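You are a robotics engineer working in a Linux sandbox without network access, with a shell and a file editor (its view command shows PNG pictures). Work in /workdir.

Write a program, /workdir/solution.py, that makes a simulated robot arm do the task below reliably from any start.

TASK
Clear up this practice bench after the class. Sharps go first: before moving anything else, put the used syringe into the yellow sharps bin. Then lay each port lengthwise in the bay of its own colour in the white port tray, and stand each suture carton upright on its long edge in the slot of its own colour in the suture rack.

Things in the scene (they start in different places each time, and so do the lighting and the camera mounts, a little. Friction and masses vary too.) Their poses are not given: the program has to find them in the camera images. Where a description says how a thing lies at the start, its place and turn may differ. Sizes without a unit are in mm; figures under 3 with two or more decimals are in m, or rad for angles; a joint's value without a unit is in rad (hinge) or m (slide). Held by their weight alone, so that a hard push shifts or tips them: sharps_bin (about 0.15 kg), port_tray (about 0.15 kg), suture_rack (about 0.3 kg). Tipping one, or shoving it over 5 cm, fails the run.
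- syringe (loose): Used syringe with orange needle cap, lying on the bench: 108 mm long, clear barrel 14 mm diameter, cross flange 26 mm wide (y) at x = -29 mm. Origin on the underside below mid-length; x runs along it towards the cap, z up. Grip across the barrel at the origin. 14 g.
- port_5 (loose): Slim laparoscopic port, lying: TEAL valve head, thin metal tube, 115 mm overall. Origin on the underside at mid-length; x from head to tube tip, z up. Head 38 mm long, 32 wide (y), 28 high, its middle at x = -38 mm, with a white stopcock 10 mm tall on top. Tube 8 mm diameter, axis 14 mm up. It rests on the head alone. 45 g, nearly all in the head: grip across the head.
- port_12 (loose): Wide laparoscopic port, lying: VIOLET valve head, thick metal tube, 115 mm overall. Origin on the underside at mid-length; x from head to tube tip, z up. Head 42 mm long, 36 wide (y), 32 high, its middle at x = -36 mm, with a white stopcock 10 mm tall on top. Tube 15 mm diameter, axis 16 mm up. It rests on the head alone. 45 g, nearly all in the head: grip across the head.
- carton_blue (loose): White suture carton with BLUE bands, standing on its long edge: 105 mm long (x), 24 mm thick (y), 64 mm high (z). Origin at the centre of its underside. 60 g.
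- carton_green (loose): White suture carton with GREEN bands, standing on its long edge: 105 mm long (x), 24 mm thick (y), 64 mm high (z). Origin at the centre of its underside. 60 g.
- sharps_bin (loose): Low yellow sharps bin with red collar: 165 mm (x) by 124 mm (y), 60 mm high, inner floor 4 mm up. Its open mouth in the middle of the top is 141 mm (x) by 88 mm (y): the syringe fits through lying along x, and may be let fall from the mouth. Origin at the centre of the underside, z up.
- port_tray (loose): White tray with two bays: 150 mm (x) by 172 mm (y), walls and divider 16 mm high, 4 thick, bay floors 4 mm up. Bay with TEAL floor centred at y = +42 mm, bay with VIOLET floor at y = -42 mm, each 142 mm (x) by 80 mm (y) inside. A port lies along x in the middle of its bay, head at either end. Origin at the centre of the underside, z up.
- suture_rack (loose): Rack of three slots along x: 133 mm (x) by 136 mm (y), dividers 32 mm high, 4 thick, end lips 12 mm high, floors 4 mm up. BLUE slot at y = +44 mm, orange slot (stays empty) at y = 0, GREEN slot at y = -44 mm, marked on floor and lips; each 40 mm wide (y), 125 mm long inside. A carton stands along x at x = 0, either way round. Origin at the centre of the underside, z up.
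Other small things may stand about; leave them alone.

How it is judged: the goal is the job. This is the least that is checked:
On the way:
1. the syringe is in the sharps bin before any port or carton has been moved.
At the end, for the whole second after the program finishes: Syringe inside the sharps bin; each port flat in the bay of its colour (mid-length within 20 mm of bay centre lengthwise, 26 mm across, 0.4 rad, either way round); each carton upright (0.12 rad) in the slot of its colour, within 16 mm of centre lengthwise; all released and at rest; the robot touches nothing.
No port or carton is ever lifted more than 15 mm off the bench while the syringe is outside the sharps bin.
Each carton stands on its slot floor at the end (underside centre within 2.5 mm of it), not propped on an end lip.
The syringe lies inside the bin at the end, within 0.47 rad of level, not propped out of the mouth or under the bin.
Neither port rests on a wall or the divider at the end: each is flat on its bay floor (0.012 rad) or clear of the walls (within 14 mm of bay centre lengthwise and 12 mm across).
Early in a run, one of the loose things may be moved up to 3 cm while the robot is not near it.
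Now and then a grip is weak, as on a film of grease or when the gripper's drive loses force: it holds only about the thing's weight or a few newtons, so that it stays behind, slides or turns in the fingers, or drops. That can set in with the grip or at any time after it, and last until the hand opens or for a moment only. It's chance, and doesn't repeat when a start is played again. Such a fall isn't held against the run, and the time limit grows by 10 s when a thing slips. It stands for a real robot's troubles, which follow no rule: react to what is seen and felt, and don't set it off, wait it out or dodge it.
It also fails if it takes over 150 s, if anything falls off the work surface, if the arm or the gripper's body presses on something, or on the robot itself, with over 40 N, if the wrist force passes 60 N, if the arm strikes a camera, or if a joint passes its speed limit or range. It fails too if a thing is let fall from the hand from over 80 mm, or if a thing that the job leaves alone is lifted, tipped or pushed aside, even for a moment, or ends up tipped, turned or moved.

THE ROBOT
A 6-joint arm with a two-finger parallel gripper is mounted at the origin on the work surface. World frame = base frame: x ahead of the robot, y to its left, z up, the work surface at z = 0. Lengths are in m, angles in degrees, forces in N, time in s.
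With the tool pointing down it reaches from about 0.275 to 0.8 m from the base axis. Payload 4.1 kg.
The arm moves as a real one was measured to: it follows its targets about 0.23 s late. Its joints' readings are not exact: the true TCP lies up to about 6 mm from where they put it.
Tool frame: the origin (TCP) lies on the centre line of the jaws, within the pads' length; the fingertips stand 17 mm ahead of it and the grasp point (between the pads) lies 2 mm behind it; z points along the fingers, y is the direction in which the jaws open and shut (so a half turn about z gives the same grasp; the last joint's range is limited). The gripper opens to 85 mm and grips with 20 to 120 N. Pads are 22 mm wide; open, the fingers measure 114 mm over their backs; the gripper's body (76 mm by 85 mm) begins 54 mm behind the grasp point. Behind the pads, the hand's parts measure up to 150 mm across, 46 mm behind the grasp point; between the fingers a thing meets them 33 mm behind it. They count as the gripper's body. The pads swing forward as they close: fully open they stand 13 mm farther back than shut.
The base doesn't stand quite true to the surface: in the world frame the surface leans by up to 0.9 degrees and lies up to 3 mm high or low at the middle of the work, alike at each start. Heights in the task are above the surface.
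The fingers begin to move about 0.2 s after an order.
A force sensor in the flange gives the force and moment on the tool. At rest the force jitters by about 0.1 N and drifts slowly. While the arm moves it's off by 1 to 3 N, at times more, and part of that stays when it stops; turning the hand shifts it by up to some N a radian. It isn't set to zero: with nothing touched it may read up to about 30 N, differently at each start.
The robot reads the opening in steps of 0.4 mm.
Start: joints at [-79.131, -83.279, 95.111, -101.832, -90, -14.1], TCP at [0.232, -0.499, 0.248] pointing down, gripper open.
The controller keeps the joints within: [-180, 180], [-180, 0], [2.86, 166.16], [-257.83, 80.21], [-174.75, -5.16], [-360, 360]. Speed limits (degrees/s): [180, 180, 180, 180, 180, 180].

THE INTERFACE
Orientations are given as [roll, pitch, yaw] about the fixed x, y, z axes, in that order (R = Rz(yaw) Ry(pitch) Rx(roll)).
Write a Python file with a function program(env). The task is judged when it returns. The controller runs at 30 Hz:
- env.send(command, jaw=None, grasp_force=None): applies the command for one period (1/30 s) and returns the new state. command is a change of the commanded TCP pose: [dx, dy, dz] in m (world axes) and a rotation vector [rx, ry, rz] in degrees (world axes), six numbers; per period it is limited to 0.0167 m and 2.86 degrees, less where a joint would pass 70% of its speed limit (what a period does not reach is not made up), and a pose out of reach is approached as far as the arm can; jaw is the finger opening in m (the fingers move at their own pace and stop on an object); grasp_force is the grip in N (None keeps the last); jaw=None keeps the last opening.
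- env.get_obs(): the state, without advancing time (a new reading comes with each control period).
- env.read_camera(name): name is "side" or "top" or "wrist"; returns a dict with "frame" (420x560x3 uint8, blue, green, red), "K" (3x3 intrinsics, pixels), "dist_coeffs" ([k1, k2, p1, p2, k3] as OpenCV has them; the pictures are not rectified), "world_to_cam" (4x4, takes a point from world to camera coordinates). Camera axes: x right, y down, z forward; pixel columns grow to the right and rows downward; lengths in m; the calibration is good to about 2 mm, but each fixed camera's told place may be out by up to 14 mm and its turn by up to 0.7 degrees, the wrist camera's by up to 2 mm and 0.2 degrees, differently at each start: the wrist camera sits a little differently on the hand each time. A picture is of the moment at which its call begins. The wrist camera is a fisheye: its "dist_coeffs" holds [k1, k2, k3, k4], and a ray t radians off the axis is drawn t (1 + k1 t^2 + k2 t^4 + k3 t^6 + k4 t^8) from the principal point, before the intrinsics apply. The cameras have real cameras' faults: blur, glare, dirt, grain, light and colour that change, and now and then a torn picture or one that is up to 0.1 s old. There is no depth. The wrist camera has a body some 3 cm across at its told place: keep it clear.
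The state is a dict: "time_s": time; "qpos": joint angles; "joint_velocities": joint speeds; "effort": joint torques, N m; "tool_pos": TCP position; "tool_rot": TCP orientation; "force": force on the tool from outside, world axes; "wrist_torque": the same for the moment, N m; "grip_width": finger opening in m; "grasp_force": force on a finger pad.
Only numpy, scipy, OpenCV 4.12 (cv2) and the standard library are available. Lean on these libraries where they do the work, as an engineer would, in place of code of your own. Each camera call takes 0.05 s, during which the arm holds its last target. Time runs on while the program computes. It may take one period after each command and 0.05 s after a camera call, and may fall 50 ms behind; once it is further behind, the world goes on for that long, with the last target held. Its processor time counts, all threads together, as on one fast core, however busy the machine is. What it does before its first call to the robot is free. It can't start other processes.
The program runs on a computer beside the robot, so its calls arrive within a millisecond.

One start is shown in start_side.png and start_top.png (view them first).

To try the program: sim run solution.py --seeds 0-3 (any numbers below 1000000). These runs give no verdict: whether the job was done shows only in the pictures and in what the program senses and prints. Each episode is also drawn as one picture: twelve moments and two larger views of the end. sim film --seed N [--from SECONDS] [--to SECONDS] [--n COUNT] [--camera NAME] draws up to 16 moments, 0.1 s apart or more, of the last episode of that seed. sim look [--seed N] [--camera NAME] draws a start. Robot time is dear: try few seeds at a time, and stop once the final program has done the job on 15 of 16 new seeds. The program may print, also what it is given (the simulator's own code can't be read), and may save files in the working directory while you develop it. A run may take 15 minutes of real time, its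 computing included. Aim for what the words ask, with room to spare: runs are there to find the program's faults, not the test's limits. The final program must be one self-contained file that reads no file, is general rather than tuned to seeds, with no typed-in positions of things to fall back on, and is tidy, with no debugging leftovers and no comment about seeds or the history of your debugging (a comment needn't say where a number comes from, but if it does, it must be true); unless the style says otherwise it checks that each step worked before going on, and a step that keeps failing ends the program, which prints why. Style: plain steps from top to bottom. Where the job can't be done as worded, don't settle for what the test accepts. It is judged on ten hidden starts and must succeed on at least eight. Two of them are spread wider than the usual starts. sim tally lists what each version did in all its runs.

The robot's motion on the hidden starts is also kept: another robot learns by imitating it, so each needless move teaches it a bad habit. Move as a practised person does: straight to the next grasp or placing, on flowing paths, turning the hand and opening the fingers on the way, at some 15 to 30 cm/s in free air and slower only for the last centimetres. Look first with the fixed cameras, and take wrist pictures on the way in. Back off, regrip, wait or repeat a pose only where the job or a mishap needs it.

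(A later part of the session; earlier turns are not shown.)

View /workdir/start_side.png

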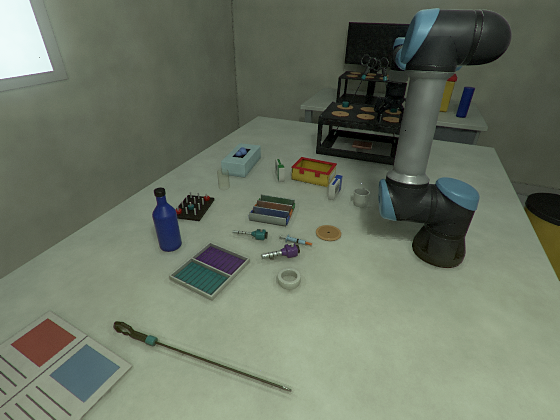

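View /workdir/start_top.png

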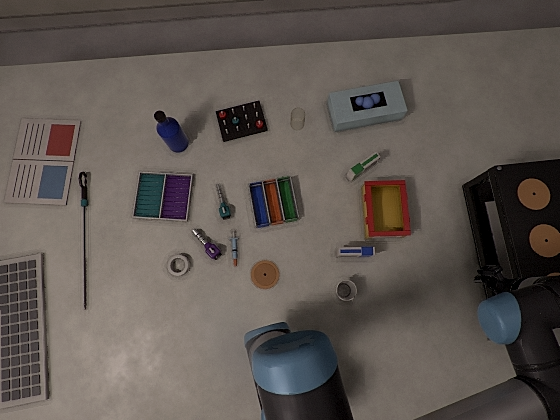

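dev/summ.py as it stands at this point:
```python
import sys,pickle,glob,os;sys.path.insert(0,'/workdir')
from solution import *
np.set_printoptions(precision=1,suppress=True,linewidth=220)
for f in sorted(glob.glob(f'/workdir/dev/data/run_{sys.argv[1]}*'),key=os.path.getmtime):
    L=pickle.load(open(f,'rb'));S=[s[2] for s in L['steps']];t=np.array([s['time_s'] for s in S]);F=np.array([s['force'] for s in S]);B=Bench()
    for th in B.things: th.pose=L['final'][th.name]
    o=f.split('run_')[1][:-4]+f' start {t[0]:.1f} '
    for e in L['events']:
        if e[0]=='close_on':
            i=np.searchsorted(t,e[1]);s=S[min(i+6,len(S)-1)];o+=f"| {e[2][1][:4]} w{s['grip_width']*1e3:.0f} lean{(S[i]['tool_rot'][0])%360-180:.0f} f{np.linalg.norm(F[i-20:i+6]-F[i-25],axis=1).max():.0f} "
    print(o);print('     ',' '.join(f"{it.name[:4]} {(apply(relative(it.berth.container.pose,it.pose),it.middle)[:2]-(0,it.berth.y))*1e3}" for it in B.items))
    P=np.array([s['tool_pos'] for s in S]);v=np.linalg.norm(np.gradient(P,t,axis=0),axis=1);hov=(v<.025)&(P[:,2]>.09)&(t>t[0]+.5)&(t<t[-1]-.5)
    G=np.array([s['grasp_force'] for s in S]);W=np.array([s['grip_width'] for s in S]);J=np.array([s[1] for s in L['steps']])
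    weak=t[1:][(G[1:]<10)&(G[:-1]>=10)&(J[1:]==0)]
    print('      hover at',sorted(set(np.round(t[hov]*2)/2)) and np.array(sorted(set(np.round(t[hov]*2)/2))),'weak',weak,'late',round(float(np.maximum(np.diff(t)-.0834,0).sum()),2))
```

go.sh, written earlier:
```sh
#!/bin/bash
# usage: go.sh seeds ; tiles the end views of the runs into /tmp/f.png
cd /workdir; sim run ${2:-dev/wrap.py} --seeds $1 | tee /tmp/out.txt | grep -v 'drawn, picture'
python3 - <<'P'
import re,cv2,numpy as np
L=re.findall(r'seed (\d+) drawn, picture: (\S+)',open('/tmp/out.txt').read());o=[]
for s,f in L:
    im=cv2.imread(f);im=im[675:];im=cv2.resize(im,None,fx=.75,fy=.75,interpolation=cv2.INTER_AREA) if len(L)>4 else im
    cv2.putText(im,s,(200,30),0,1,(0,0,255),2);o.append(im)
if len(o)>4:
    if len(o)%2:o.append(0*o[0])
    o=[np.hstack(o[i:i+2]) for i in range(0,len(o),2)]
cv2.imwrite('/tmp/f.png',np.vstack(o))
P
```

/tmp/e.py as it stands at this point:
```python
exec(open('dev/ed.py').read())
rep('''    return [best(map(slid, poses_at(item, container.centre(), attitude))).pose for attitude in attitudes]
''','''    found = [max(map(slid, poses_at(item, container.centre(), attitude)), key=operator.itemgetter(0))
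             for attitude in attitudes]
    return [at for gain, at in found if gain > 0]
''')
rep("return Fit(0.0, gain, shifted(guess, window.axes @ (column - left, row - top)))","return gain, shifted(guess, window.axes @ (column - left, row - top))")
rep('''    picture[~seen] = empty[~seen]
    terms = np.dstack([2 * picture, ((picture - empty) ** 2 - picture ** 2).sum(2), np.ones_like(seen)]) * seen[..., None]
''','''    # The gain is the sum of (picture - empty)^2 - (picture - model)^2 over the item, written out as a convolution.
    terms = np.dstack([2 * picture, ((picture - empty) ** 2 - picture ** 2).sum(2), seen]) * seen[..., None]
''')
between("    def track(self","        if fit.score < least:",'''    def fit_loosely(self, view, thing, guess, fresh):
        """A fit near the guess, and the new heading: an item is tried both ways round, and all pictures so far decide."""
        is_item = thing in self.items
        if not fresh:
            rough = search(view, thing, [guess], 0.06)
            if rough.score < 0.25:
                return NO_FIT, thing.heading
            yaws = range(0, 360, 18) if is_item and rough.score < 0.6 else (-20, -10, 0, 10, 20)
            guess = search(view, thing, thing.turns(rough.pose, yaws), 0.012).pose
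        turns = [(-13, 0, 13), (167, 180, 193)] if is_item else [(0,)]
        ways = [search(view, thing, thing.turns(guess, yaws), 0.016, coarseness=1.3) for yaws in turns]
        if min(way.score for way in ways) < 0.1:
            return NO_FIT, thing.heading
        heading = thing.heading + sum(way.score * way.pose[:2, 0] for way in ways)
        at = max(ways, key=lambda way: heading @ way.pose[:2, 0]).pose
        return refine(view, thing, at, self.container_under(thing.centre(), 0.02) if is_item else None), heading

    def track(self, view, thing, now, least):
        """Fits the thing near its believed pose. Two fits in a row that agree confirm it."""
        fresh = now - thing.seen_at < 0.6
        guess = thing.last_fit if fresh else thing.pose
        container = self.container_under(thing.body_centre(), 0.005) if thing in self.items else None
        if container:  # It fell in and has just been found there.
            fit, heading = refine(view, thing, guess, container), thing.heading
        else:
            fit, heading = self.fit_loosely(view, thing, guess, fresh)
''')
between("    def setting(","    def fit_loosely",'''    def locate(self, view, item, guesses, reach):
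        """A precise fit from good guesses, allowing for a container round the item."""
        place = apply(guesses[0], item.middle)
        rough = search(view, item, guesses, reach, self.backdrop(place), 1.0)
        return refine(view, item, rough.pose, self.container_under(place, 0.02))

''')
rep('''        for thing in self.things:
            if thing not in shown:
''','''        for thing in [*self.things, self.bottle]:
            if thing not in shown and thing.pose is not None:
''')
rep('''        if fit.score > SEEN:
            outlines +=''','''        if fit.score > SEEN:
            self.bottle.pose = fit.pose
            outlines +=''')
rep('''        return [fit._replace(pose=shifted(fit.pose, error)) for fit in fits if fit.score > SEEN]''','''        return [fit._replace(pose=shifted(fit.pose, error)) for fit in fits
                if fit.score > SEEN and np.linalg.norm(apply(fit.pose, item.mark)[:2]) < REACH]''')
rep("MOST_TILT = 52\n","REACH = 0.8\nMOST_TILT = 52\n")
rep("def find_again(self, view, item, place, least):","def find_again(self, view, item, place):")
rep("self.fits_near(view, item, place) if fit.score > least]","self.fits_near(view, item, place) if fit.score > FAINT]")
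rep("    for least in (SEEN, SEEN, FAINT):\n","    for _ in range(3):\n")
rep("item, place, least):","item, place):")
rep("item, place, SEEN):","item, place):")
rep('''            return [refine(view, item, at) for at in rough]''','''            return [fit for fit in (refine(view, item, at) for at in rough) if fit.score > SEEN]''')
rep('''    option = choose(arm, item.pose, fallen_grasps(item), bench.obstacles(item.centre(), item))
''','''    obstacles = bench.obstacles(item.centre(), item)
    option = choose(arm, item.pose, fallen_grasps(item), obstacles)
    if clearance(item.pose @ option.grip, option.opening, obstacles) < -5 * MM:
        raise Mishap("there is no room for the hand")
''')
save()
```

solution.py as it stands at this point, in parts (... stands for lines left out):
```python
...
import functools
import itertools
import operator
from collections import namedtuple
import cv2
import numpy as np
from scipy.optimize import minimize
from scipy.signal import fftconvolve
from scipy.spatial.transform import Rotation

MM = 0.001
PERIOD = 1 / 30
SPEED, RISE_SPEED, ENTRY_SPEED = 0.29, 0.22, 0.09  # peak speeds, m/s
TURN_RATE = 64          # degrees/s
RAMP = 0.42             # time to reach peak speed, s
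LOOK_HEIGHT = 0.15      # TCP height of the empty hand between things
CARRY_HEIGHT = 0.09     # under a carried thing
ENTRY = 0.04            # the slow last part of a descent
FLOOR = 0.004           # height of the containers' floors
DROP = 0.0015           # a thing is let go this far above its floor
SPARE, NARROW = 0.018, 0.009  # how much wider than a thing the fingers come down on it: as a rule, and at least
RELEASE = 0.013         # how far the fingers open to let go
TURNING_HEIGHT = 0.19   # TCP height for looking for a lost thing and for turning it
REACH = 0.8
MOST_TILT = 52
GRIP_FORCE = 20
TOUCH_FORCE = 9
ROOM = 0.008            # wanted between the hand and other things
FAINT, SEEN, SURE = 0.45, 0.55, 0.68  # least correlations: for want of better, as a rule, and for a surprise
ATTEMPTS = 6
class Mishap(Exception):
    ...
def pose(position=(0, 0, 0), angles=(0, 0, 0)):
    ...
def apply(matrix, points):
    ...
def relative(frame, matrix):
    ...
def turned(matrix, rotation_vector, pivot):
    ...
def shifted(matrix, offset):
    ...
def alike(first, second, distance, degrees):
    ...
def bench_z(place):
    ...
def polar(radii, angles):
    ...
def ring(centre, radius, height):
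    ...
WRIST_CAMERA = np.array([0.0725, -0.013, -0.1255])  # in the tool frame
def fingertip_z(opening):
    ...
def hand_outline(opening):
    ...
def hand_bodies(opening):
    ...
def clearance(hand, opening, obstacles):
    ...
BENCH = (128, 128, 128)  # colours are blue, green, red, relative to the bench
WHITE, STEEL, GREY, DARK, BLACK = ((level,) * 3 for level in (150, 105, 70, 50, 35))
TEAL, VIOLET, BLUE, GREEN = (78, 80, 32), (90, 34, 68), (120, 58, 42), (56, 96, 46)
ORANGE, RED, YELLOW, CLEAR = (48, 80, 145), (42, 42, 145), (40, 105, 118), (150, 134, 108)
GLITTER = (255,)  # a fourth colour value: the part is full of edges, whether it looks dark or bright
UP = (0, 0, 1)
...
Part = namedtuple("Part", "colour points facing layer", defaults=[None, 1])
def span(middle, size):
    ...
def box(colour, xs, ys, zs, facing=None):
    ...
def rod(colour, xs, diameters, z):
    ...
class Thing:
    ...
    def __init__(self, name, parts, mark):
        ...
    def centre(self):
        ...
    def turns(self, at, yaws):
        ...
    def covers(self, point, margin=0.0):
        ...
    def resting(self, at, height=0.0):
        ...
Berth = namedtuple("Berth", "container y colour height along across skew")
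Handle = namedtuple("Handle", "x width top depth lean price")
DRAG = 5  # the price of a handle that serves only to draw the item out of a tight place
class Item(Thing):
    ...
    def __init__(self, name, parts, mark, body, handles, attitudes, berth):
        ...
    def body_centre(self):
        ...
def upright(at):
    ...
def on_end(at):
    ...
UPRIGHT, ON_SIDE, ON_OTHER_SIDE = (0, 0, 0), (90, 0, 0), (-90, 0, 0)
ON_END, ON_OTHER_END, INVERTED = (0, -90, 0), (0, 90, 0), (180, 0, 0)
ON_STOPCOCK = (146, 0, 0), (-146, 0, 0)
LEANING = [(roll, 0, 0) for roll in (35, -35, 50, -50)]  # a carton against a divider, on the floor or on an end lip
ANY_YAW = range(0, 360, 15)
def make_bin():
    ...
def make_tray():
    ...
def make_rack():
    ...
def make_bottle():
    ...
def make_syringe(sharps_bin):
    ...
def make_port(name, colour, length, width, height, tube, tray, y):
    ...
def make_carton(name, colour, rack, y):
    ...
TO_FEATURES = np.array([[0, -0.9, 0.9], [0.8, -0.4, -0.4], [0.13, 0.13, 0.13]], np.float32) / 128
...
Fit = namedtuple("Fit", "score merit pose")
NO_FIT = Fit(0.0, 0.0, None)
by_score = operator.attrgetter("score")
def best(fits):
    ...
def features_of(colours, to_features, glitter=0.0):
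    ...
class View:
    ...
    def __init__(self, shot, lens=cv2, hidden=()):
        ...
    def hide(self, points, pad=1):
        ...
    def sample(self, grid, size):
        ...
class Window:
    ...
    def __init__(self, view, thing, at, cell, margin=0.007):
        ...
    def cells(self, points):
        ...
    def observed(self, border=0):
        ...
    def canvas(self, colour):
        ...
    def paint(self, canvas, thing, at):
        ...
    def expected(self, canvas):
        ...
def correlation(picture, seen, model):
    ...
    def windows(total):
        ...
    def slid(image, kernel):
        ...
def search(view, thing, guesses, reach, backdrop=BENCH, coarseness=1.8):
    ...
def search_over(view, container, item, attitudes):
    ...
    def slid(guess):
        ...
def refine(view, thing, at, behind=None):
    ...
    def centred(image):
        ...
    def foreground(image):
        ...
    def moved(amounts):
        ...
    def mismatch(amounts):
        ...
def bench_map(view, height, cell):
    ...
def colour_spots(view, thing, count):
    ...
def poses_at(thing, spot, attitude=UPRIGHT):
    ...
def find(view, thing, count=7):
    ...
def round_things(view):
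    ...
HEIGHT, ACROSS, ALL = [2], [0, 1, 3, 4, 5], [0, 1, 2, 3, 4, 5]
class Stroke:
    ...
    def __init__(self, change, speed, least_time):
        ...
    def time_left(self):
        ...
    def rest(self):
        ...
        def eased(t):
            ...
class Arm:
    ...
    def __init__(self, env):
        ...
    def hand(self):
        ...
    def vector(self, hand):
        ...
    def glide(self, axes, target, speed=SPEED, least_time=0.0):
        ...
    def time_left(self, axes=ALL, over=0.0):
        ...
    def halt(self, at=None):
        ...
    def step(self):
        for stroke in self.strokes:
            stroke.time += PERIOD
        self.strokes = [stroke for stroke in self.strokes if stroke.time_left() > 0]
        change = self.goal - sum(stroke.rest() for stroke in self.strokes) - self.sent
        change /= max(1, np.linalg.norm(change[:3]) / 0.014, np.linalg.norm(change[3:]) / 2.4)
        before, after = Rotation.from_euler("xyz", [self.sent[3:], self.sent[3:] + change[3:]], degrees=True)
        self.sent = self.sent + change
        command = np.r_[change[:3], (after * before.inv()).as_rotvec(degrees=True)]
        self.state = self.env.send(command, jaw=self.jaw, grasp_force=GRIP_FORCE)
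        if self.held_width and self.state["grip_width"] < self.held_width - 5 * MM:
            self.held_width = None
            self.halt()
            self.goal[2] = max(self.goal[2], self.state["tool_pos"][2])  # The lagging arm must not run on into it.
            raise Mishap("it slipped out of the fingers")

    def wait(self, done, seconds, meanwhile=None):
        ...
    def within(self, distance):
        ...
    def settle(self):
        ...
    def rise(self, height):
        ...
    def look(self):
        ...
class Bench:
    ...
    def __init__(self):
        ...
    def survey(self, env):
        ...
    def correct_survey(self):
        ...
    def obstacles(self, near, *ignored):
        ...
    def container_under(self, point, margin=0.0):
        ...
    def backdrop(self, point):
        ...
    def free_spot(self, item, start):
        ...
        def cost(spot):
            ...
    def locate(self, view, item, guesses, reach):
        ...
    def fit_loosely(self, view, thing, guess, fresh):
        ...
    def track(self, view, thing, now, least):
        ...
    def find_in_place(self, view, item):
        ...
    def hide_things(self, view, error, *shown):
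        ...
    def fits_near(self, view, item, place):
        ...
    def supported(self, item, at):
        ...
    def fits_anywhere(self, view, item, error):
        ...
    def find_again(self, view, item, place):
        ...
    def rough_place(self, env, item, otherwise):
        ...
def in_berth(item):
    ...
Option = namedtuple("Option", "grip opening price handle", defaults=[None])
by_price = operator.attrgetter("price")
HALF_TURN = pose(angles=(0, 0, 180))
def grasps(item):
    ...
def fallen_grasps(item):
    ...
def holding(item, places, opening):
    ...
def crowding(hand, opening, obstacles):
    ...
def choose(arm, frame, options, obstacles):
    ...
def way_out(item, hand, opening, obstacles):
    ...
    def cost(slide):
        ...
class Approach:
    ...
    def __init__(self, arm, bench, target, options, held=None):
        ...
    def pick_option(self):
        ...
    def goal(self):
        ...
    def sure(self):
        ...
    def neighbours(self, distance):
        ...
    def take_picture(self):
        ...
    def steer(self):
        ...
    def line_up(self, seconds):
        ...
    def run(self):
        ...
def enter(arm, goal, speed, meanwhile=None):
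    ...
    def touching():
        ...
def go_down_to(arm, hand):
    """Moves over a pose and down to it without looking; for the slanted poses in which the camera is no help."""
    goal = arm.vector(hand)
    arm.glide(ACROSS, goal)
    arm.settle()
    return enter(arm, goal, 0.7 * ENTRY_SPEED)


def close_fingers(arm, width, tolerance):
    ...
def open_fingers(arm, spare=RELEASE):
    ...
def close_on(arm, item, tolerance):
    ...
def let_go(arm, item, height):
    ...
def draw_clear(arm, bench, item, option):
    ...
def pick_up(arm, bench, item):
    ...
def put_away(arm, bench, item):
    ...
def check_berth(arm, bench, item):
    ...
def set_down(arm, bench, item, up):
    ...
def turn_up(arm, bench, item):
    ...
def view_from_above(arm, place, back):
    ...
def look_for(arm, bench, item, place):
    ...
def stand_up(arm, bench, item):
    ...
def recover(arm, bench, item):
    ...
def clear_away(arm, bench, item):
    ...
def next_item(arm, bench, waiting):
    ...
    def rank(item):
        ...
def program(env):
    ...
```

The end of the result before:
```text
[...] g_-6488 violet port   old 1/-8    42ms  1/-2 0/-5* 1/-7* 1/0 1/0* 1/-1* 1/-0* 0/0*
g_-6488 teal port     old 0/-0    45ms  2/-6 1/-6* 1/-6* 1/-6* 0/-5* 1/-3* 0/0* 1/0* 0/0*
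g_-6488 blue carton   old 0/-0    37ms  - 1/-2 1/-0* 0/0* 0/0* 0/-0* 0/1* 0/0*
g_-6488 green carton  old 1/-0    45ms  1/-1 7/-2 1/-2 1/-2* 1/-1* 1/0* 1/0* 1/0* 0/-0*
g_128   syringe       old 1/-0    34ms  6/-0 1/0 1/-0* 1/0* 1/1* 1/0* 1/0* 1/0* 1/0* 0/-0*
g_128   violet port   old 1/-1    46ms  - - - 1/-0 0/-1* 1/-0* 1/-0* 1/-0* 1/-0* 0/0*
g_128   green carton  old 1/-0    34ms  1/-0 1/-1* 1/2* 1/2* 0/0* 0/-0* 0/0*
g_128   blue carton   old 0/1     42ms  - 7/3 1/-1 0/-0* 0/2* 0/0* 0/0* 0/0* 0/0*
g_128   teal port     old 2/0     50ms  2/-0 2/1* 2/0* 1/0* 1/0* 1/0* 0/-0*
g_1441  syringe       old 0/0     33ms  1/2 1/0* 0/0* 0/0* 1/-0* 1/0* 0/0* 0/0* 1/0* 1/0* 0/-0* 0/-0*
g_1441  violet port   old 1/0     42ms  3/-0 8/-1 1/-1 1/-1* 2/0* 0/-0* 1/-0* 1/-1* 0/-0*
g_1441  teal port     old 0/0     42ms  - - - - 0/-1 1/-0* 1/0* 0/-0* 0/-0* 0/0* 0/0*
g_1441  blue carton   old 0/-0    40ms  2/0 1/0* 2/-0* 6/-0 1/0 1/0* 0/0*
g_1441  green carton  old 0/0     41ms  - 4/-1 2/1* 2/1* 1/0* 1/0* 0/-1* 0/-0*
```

```bash
cd /workdir && cat > /tmp/e.py <<'E'
exec(open('dev/ed.py').read())
rep('"""A fit near the guess, and the new heading: an item is tried both ways round, and all pictures so far decide."""','"""A fit near the guess, and the new heading. An item is tried both ways round; all pictures so far decide."""')
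save()
E
python3 /tmp/e.py; echo '{"tag":"l","inject":"inj2.py","drops":{"violet port":15,"green carton":10}}' > dev/cfg.json; dev/go.sh 9,14; python3 dev/summ.py l | cut -c1-300
```

View /tmp/f.png

```text
seed 9: stopped at 43.88 s: the force at the wrist passed 60 N (43.88 s, 2.03 s of it while the program computed)
  peaks (forces smoothed over 0.04 s; joint_speed as a share of its limit): {'wrist_N': 60.29, 'joint_speed': 0.46}
  printed:
    drop violet port 15.0
    17.2 s, violet port: it is not seen in its place.
    drop green carton 43.2
    43.8 s, green carton: it slipped out of the fingers.
    log l_128 t 43.9
seed 14: stopped at 34.16 s: the force at the wrist passed 60 N (34.16 s, 0.53 s of it while the program computed)
  peaks (forces smoothed over 0.04 s; joint_speed as a share of its limit): {'wrist_N': 63.59, 'joint_speed': 0.32}
  printed:
    12.8 s, violet port: it slipped out of the fingers.
    drop violet port 13.8
    drop green carton 33.5
    34.1 s, green carton: it slipped out of the fingers.
    log l_-3576 t 34.1
2 run
l_-3576 start 0.7 | syri w13 lean-0 f2 | viol w36 lean-0 f6 | viol w36 lean-0 f6 | teal w32 lean-0 f8 | gree w24 lean0 f3 
      blue [-237.4  163.7] gree [-177.2  129.3] viol [-1.8  2.7] teal [-1.6 -6.2] syri [-2.3 -0.3]
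      hover at [13.5 14.  19. ] weak [12.6] late 0.05
l_128 start 0.5 | syri w13 lean0 f3 | viol w36 lean-0 f11 | viol w36 lean0 f3 | viol w36 lean-0 f17 | gree w24 lean-0 f3 
      blue [-236.9   84.6] gree [-135.9  154.2] viol [-3.4  2.7] teal [-187.1 -578. ] syri [8.  0.7]
      hover at [ 3.   3.5 10.5 11.  15.  17.  17.5 18.  18.5 19.5 20.  20.5 21.  21.5 22.  27.  27.5 31.5 32. ] weak [] late 1.58
```

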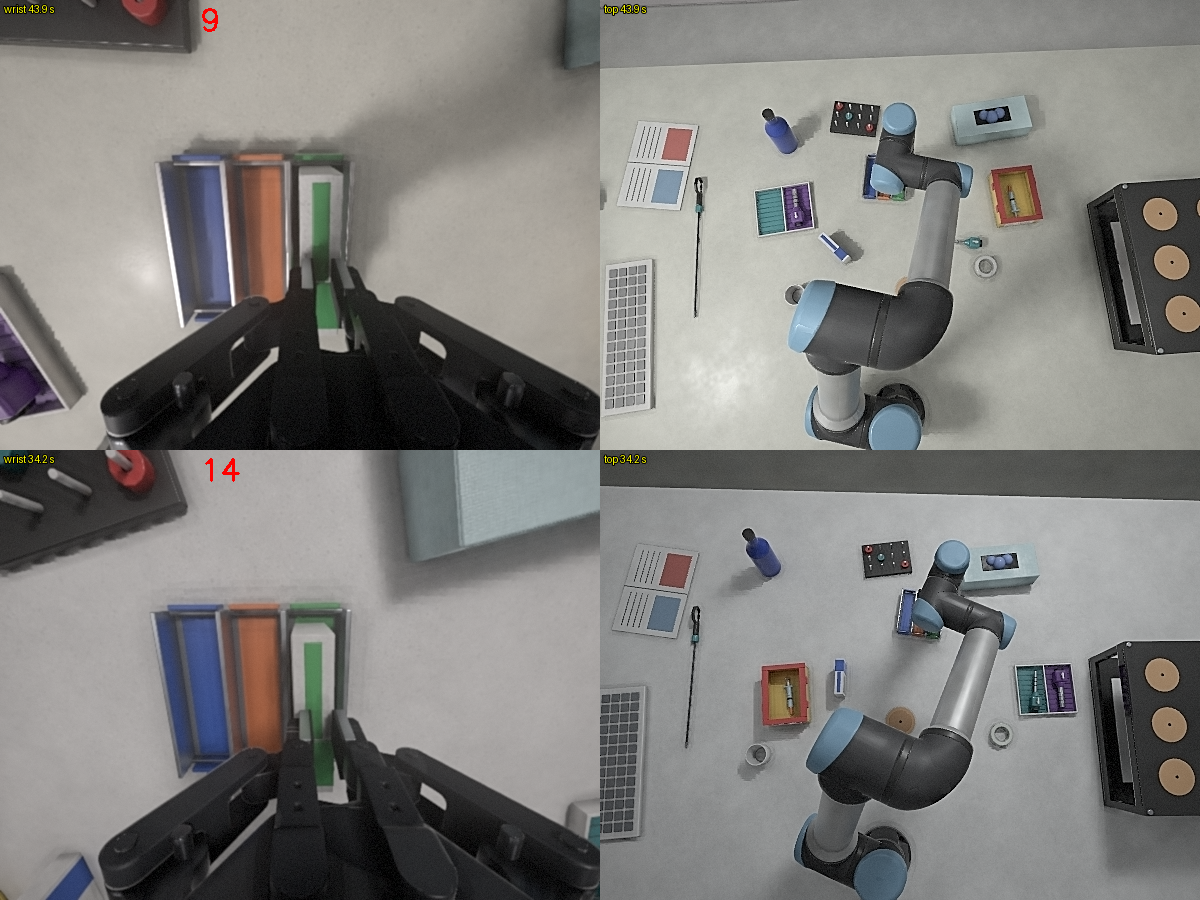

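```bash
cd /workdir && python3 - <<'E'
import pickle,numpy as np
np.set_printoptions(precision=1,suppress=True,linewidth=200)
for key in ('l_128','l_-3576'):
    L=pickle.load(open(f'dev/data/run_{key}.pkl','rb'));print(key)
    for c,j,s in L['steps'][-16:]: print(round(s['time_s'],2),round(c[2]*1e3,1),j,s['tool_pos']*1e3,s['force'],round(s['grip_width']*1e3,1),round(s['grasp_force'],1))
import glob
print('natural slips')
for f in sorted(glob.glob('dev/data/run_[g-l]_*')):
    L=pickle.load(open(f,'rb'));S=[s[2] for s in L['steps']];G=np.array([s['grasp_force'] for s in S]);J=np.array([s[1] for s in L['steps']]);last=-99
    for i in np.flatnonzero((G[1:]<10)&(G[:-1]>=10)&(J[1:]==0)&(np.r_[J[:-9].copy()*0+0,np.zeros(8)]==0)):
        if J[max(i-8,0):i].any() or i-last<20: continue
        last=i;print(f[9:],round(S[i]['time_s'],1),'z',round(S[i]['tool_pos'][2]*1e3),[(round(s['grasp_force']),round(s['grip_width']*1e3)) for s in S[i:i+14]])
E
```

```text
l_128
43.25 -4.2 0.0277 [666.2 -18.4 130.6] [-3.7  2.5 -4.8] 23.7 21.2
43.33 -4.3 0.0277 [671.1 -25.7 127.1] [-3.4  2.7 -5. ] 23.7 21.2
43.37 -4.0 0.0277 [672.5 -27.9 125.2] [-4.3  2.2 -5.6] 23.7 21.2
43.4 -3.5 0.0277 [673.7 -29.8 123.2] [-4.   1.8 -4.2] 24.9 0.0
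43.43 -3.0 0.0277 [674.8 -31.3 121.1] [-4.3  1.7 -4.3] 27.3 0.0
43.52 -2.7 0.0277 [676.5 -33.9 114.7] [-4.5  1.6 -5.5] 27.7 0.0
43.55 -2.6 0.0 [676.9 -34.5 112.2] [-5.1  1.1 -5.7] 27.7 0.0
43.58 -2.8 0.0 [677.2 -35.  109.9] [-4.7  1.8 -4.7] 27.7 0.0
43.62 -2.9 0.0 [677.5 -35.4 107.7] [-4.2  2.3 -4. ] 27.7 0.0
43.65 -3.0 0.0 [677.7 -35.7 105.4] [-4.3  1.8 -3.7] 27.7 0.0
43.68 -3.0 0.0 [677.8 -35.9 103. ] [-4.   1.7 -3.8] 27.7 0.0
43.72 -2.9 0.0 [677.9 -35.9 100.6] [-5.1  2.  -4.4] 27.7 0.0
43.75 -2.8 0.0 [677.9 -36.   98.1] [-3.8  1.7 -3.8] 24.1 0.0
43.78 -2.6 0.0 [677.9 -35.9  95.4] [-4.5  1.7 -4.1] 19.4 0.0
43.82 -2.3 0.0 [678.  -35.7  92.9] [-14.4  15.8  41.5] 14.6 24.4
43.85 14.0 0.027615 [679.2 -35.4  92.6] [-18.   11.8  60.3] 11.1 32.4
l_-3576
33.6 -4.2 0.0277 [ 687.1 -133.2  126.6] [ 4.8  3.1 -2.2] 23.7 20.5
33.63 -3.9 0.0277 [ 688.6 -134.8  124.8] [ 4.9  2.8 -2. ] 23.7 20.5
33.67 -3.4 0.0277 [ 690.  -136.2  122.8] [ 4.5  3.  -0.6] 24.9 0.0
33.7 -2.9 0.0277 [ 691.1 -137.3  120.7] [ 5.   3.3 -0.3] 27.3 0.0
33.78 -2.6 0.0277 [ 692.5 -139.   114.4] [ 4.7  2.1 -1.9] 27.7 0.0
33.82 -2.6 0.0 [ 692.7 -139.4  111.9] [ 4.4  2.5 -1.8] 27.7 0.0
33.85 -2.8 0.0 [ 692.8 -139.6  109.7] [ 4.7  2.6 -2. ] 27.7 0.0
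33.88 -2.9 0.0 [ 692.8 -139.8  107.5] [ 4.5  2.4 -1.2] 27.7 0.0
33.92 -3.0 0.0 [ 692.8 -140.   105.3] [ 4.5  2.5 -1.4] 27.7 0.0
33.95 -3.0 0.0 [ 692.8 -140.1  103. ] [ 4.7  3.  -1.6] 27.7 0.0
33.98 -2.9 0.0 [ 692.8 -140.2  100.7] [ 5.2  2.5 -1.1] 27.7 0.0
34.02 -2.8 0.0 [ 692.8 -140.4   98.1] [ 5.4  2.9 -1. ] 24.1 0.0
34.05 -2.6 0.0 [ 692.9 -140.4   95.5] [ 4.8  3.2 -0.8] 19.4 0.0
34.08 -2.3 0.0 [ 693.1 -140.7   93.2] [-9.4  3.  41.9] 14.2 23.4
34.12 14.0 0.02722 [ 693.9 -141.2   92.7] [-10.2   3.7  57. ] 12.6 39.6
34.15 4.2 0.02722 [ 694.7 -141.7   92.3] [-13.5   6.7  74. ] 12.6 46.5
natural slips
run_g_-4764.pkl 11.2 z 36 [(20, 32), (10, 32), (3, 32), (3, 32), (2, 32), (2, 32), (2, 32), (1, 32), (0, 31), (0, 26), (0, 21), (0, 15), (0, 10), (0, 5)]
run_g_-4764.pkl 14.2 z 36 [(16, 32), (4, 32), (3, 32), (3, 32), (2, 32), (2, 32), (1, 32), (0, 31), (0, 26), (0, 21), (0, 15), (0, 10), (0, 4), (0, 0)]
run_g_128.pkl 20.3 z 59 [(15, 24), (4, 24), (3, 24), (3, 24), (2, 24), (2, 24), (2, 24), (2, 24), (1, 24), (1, 24), (0, 21), (0, 15), (0, 10), (0, 5)]
run_g_128.pkl 23.1 z 59 [(20, 24), (9, 24), (6, 24), (5, 24), (5, 24), (5, 24), (4, 24), (4, 24), (3, 24), (2, 24), (3, 24), (0, 20), (0, 15), (0, 9)]
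run_i_1441.pkl 19.9 z 55 [(15, 1), (8, 0), (6, 0), (5, 0), (0, 0), (0, 0), (0, 0), (0, 0), (0, 0), (0, 0), (0, 4), (0, 8), (0, 13), (0, 18)]
run_j_-4764.pkl 34.1 z 57 [(22, 24), (10, 24), (4, 24), (2, 24), (2, 24), (1, 24), (1, 24), (1, 24), (1, 24), (1, 24), (1, 24), (1, 24), (0, 21), (0, 16)]
run_j_1441.pkl 31.7 z 37 [(16, 32), (8, 32), (7, 32), (6, 32), (6, 32), (6, 32), (6, 32), (6, 32), (6, 32), (6, 32), (6, 32), (6, 32), (6, 32), (6, 32)]
run_k_-4764.pkl 34.2 z 57 [(21, 24), (6, 24), (3, 24), (2, 24), (2, 24), (2, 24), (2, 24), (2, 24), (1, 24), (1, 24), (1, 24), (0, 21), (0, 15), (0, 10)]
run_k_-4764.pkl 45.2 z 60 [(20, 24), (10, 24), (7, 24), (6, 24), (5, 24), (26, 23), (26, 23), (26, 23), (26, 23), (26, 23), (26, 23), (26, 23), (26, 23), (26, 23)]
run_l_-3576.pkl 12.6 z 37 [(16, 36), (4, 36), (2, 36), (2, 36), (2, 36), (2, 36), (1, 36), (1, 36), (0, 34), (0, 29), (0, 24), (0, 18), (0, 13), (0, 8)]
```

```bash
cd /workdir && cat > /tmp/e.py <<'E'
exec(open('dev/ed.py').read())
rep('''        if self.held_width and self.state["grip_width"] < self.held_width - 5 * MM:
''','''        give = MM if self.state["grasp_force"] < 0.5 else 5 * MM
        if self.held_width and self.state["grip_width"] < self.held_width - give:
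''')
rep("0.29, 0.22, 0.09  #","0.29, 0.22, 0.075  #")
rep("enter(arm, goal, 0.7 * ENTRY_SPEED)","enter(arm, goal, ENTRY_SPEED)")
save()
E
python3 /tmp/e.py; python3 - <<'E'
import ast,re
src=open('/workdir/solution.py').read();t=ast.parse(src)
names=set()
for n in ast.walk(t):
    if isinstance(n,(ast.FunctionDef,ast.ClassDef)):names.add(n.name)
for n in t.body:
    if isinstance(n,ast.Assign):
        for x in ast.walk(n.targets[0]):
            if isinstance(x,ast.Name):names.add(x.id)
print('unused',[n for n in names if len(re.findall(r'\b'+n+r'\b',src))<2])
E
awk 'length>120{print FNR": "length}' solution.py; dev/go.sh 100-103 solution.py
```

View /tmp/f.png

```text
unused []
seed 100: ran (42.78 s, 0.49 s of it while the program computed)
  peaks (forces smoothed over 0.04 s; joint_speed as a share of its limit): {'wrist_N': 3.64, 'joint_speed': 0.38}
  printed:
    The bench is clear.
seed 101: ran (47.74 s, 0.81 s of it while the program computed)
  peaks (forces smoothed over 0.04 s; joint_speed as a share of its limit): {'wrist_N': 5.06, 'joint_speed': 0.48}
  printed:
    6.0 s, syringe: it slipped out of the fingers.
    The bench is clear.
seed 102: ran (44.38 s, 0.62 s of it while the program computed)
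  peaks (forces smoothed over 0.04 s; joint_speed as a share of its limit): {'wrist_N': 7.34, 'joint_speed': 0.38}
  printed:
    The bench is clear.
seed 103: ran (45.84 s, 1.06 s of it while the program computed)
  peaks (forces smoothed over 0.04 s; joint_speed as a share of its limit): {'wrist_N': 4.51, 'joint_speed': 0.45}
  printed:
    The bench is clear.
4 run
```

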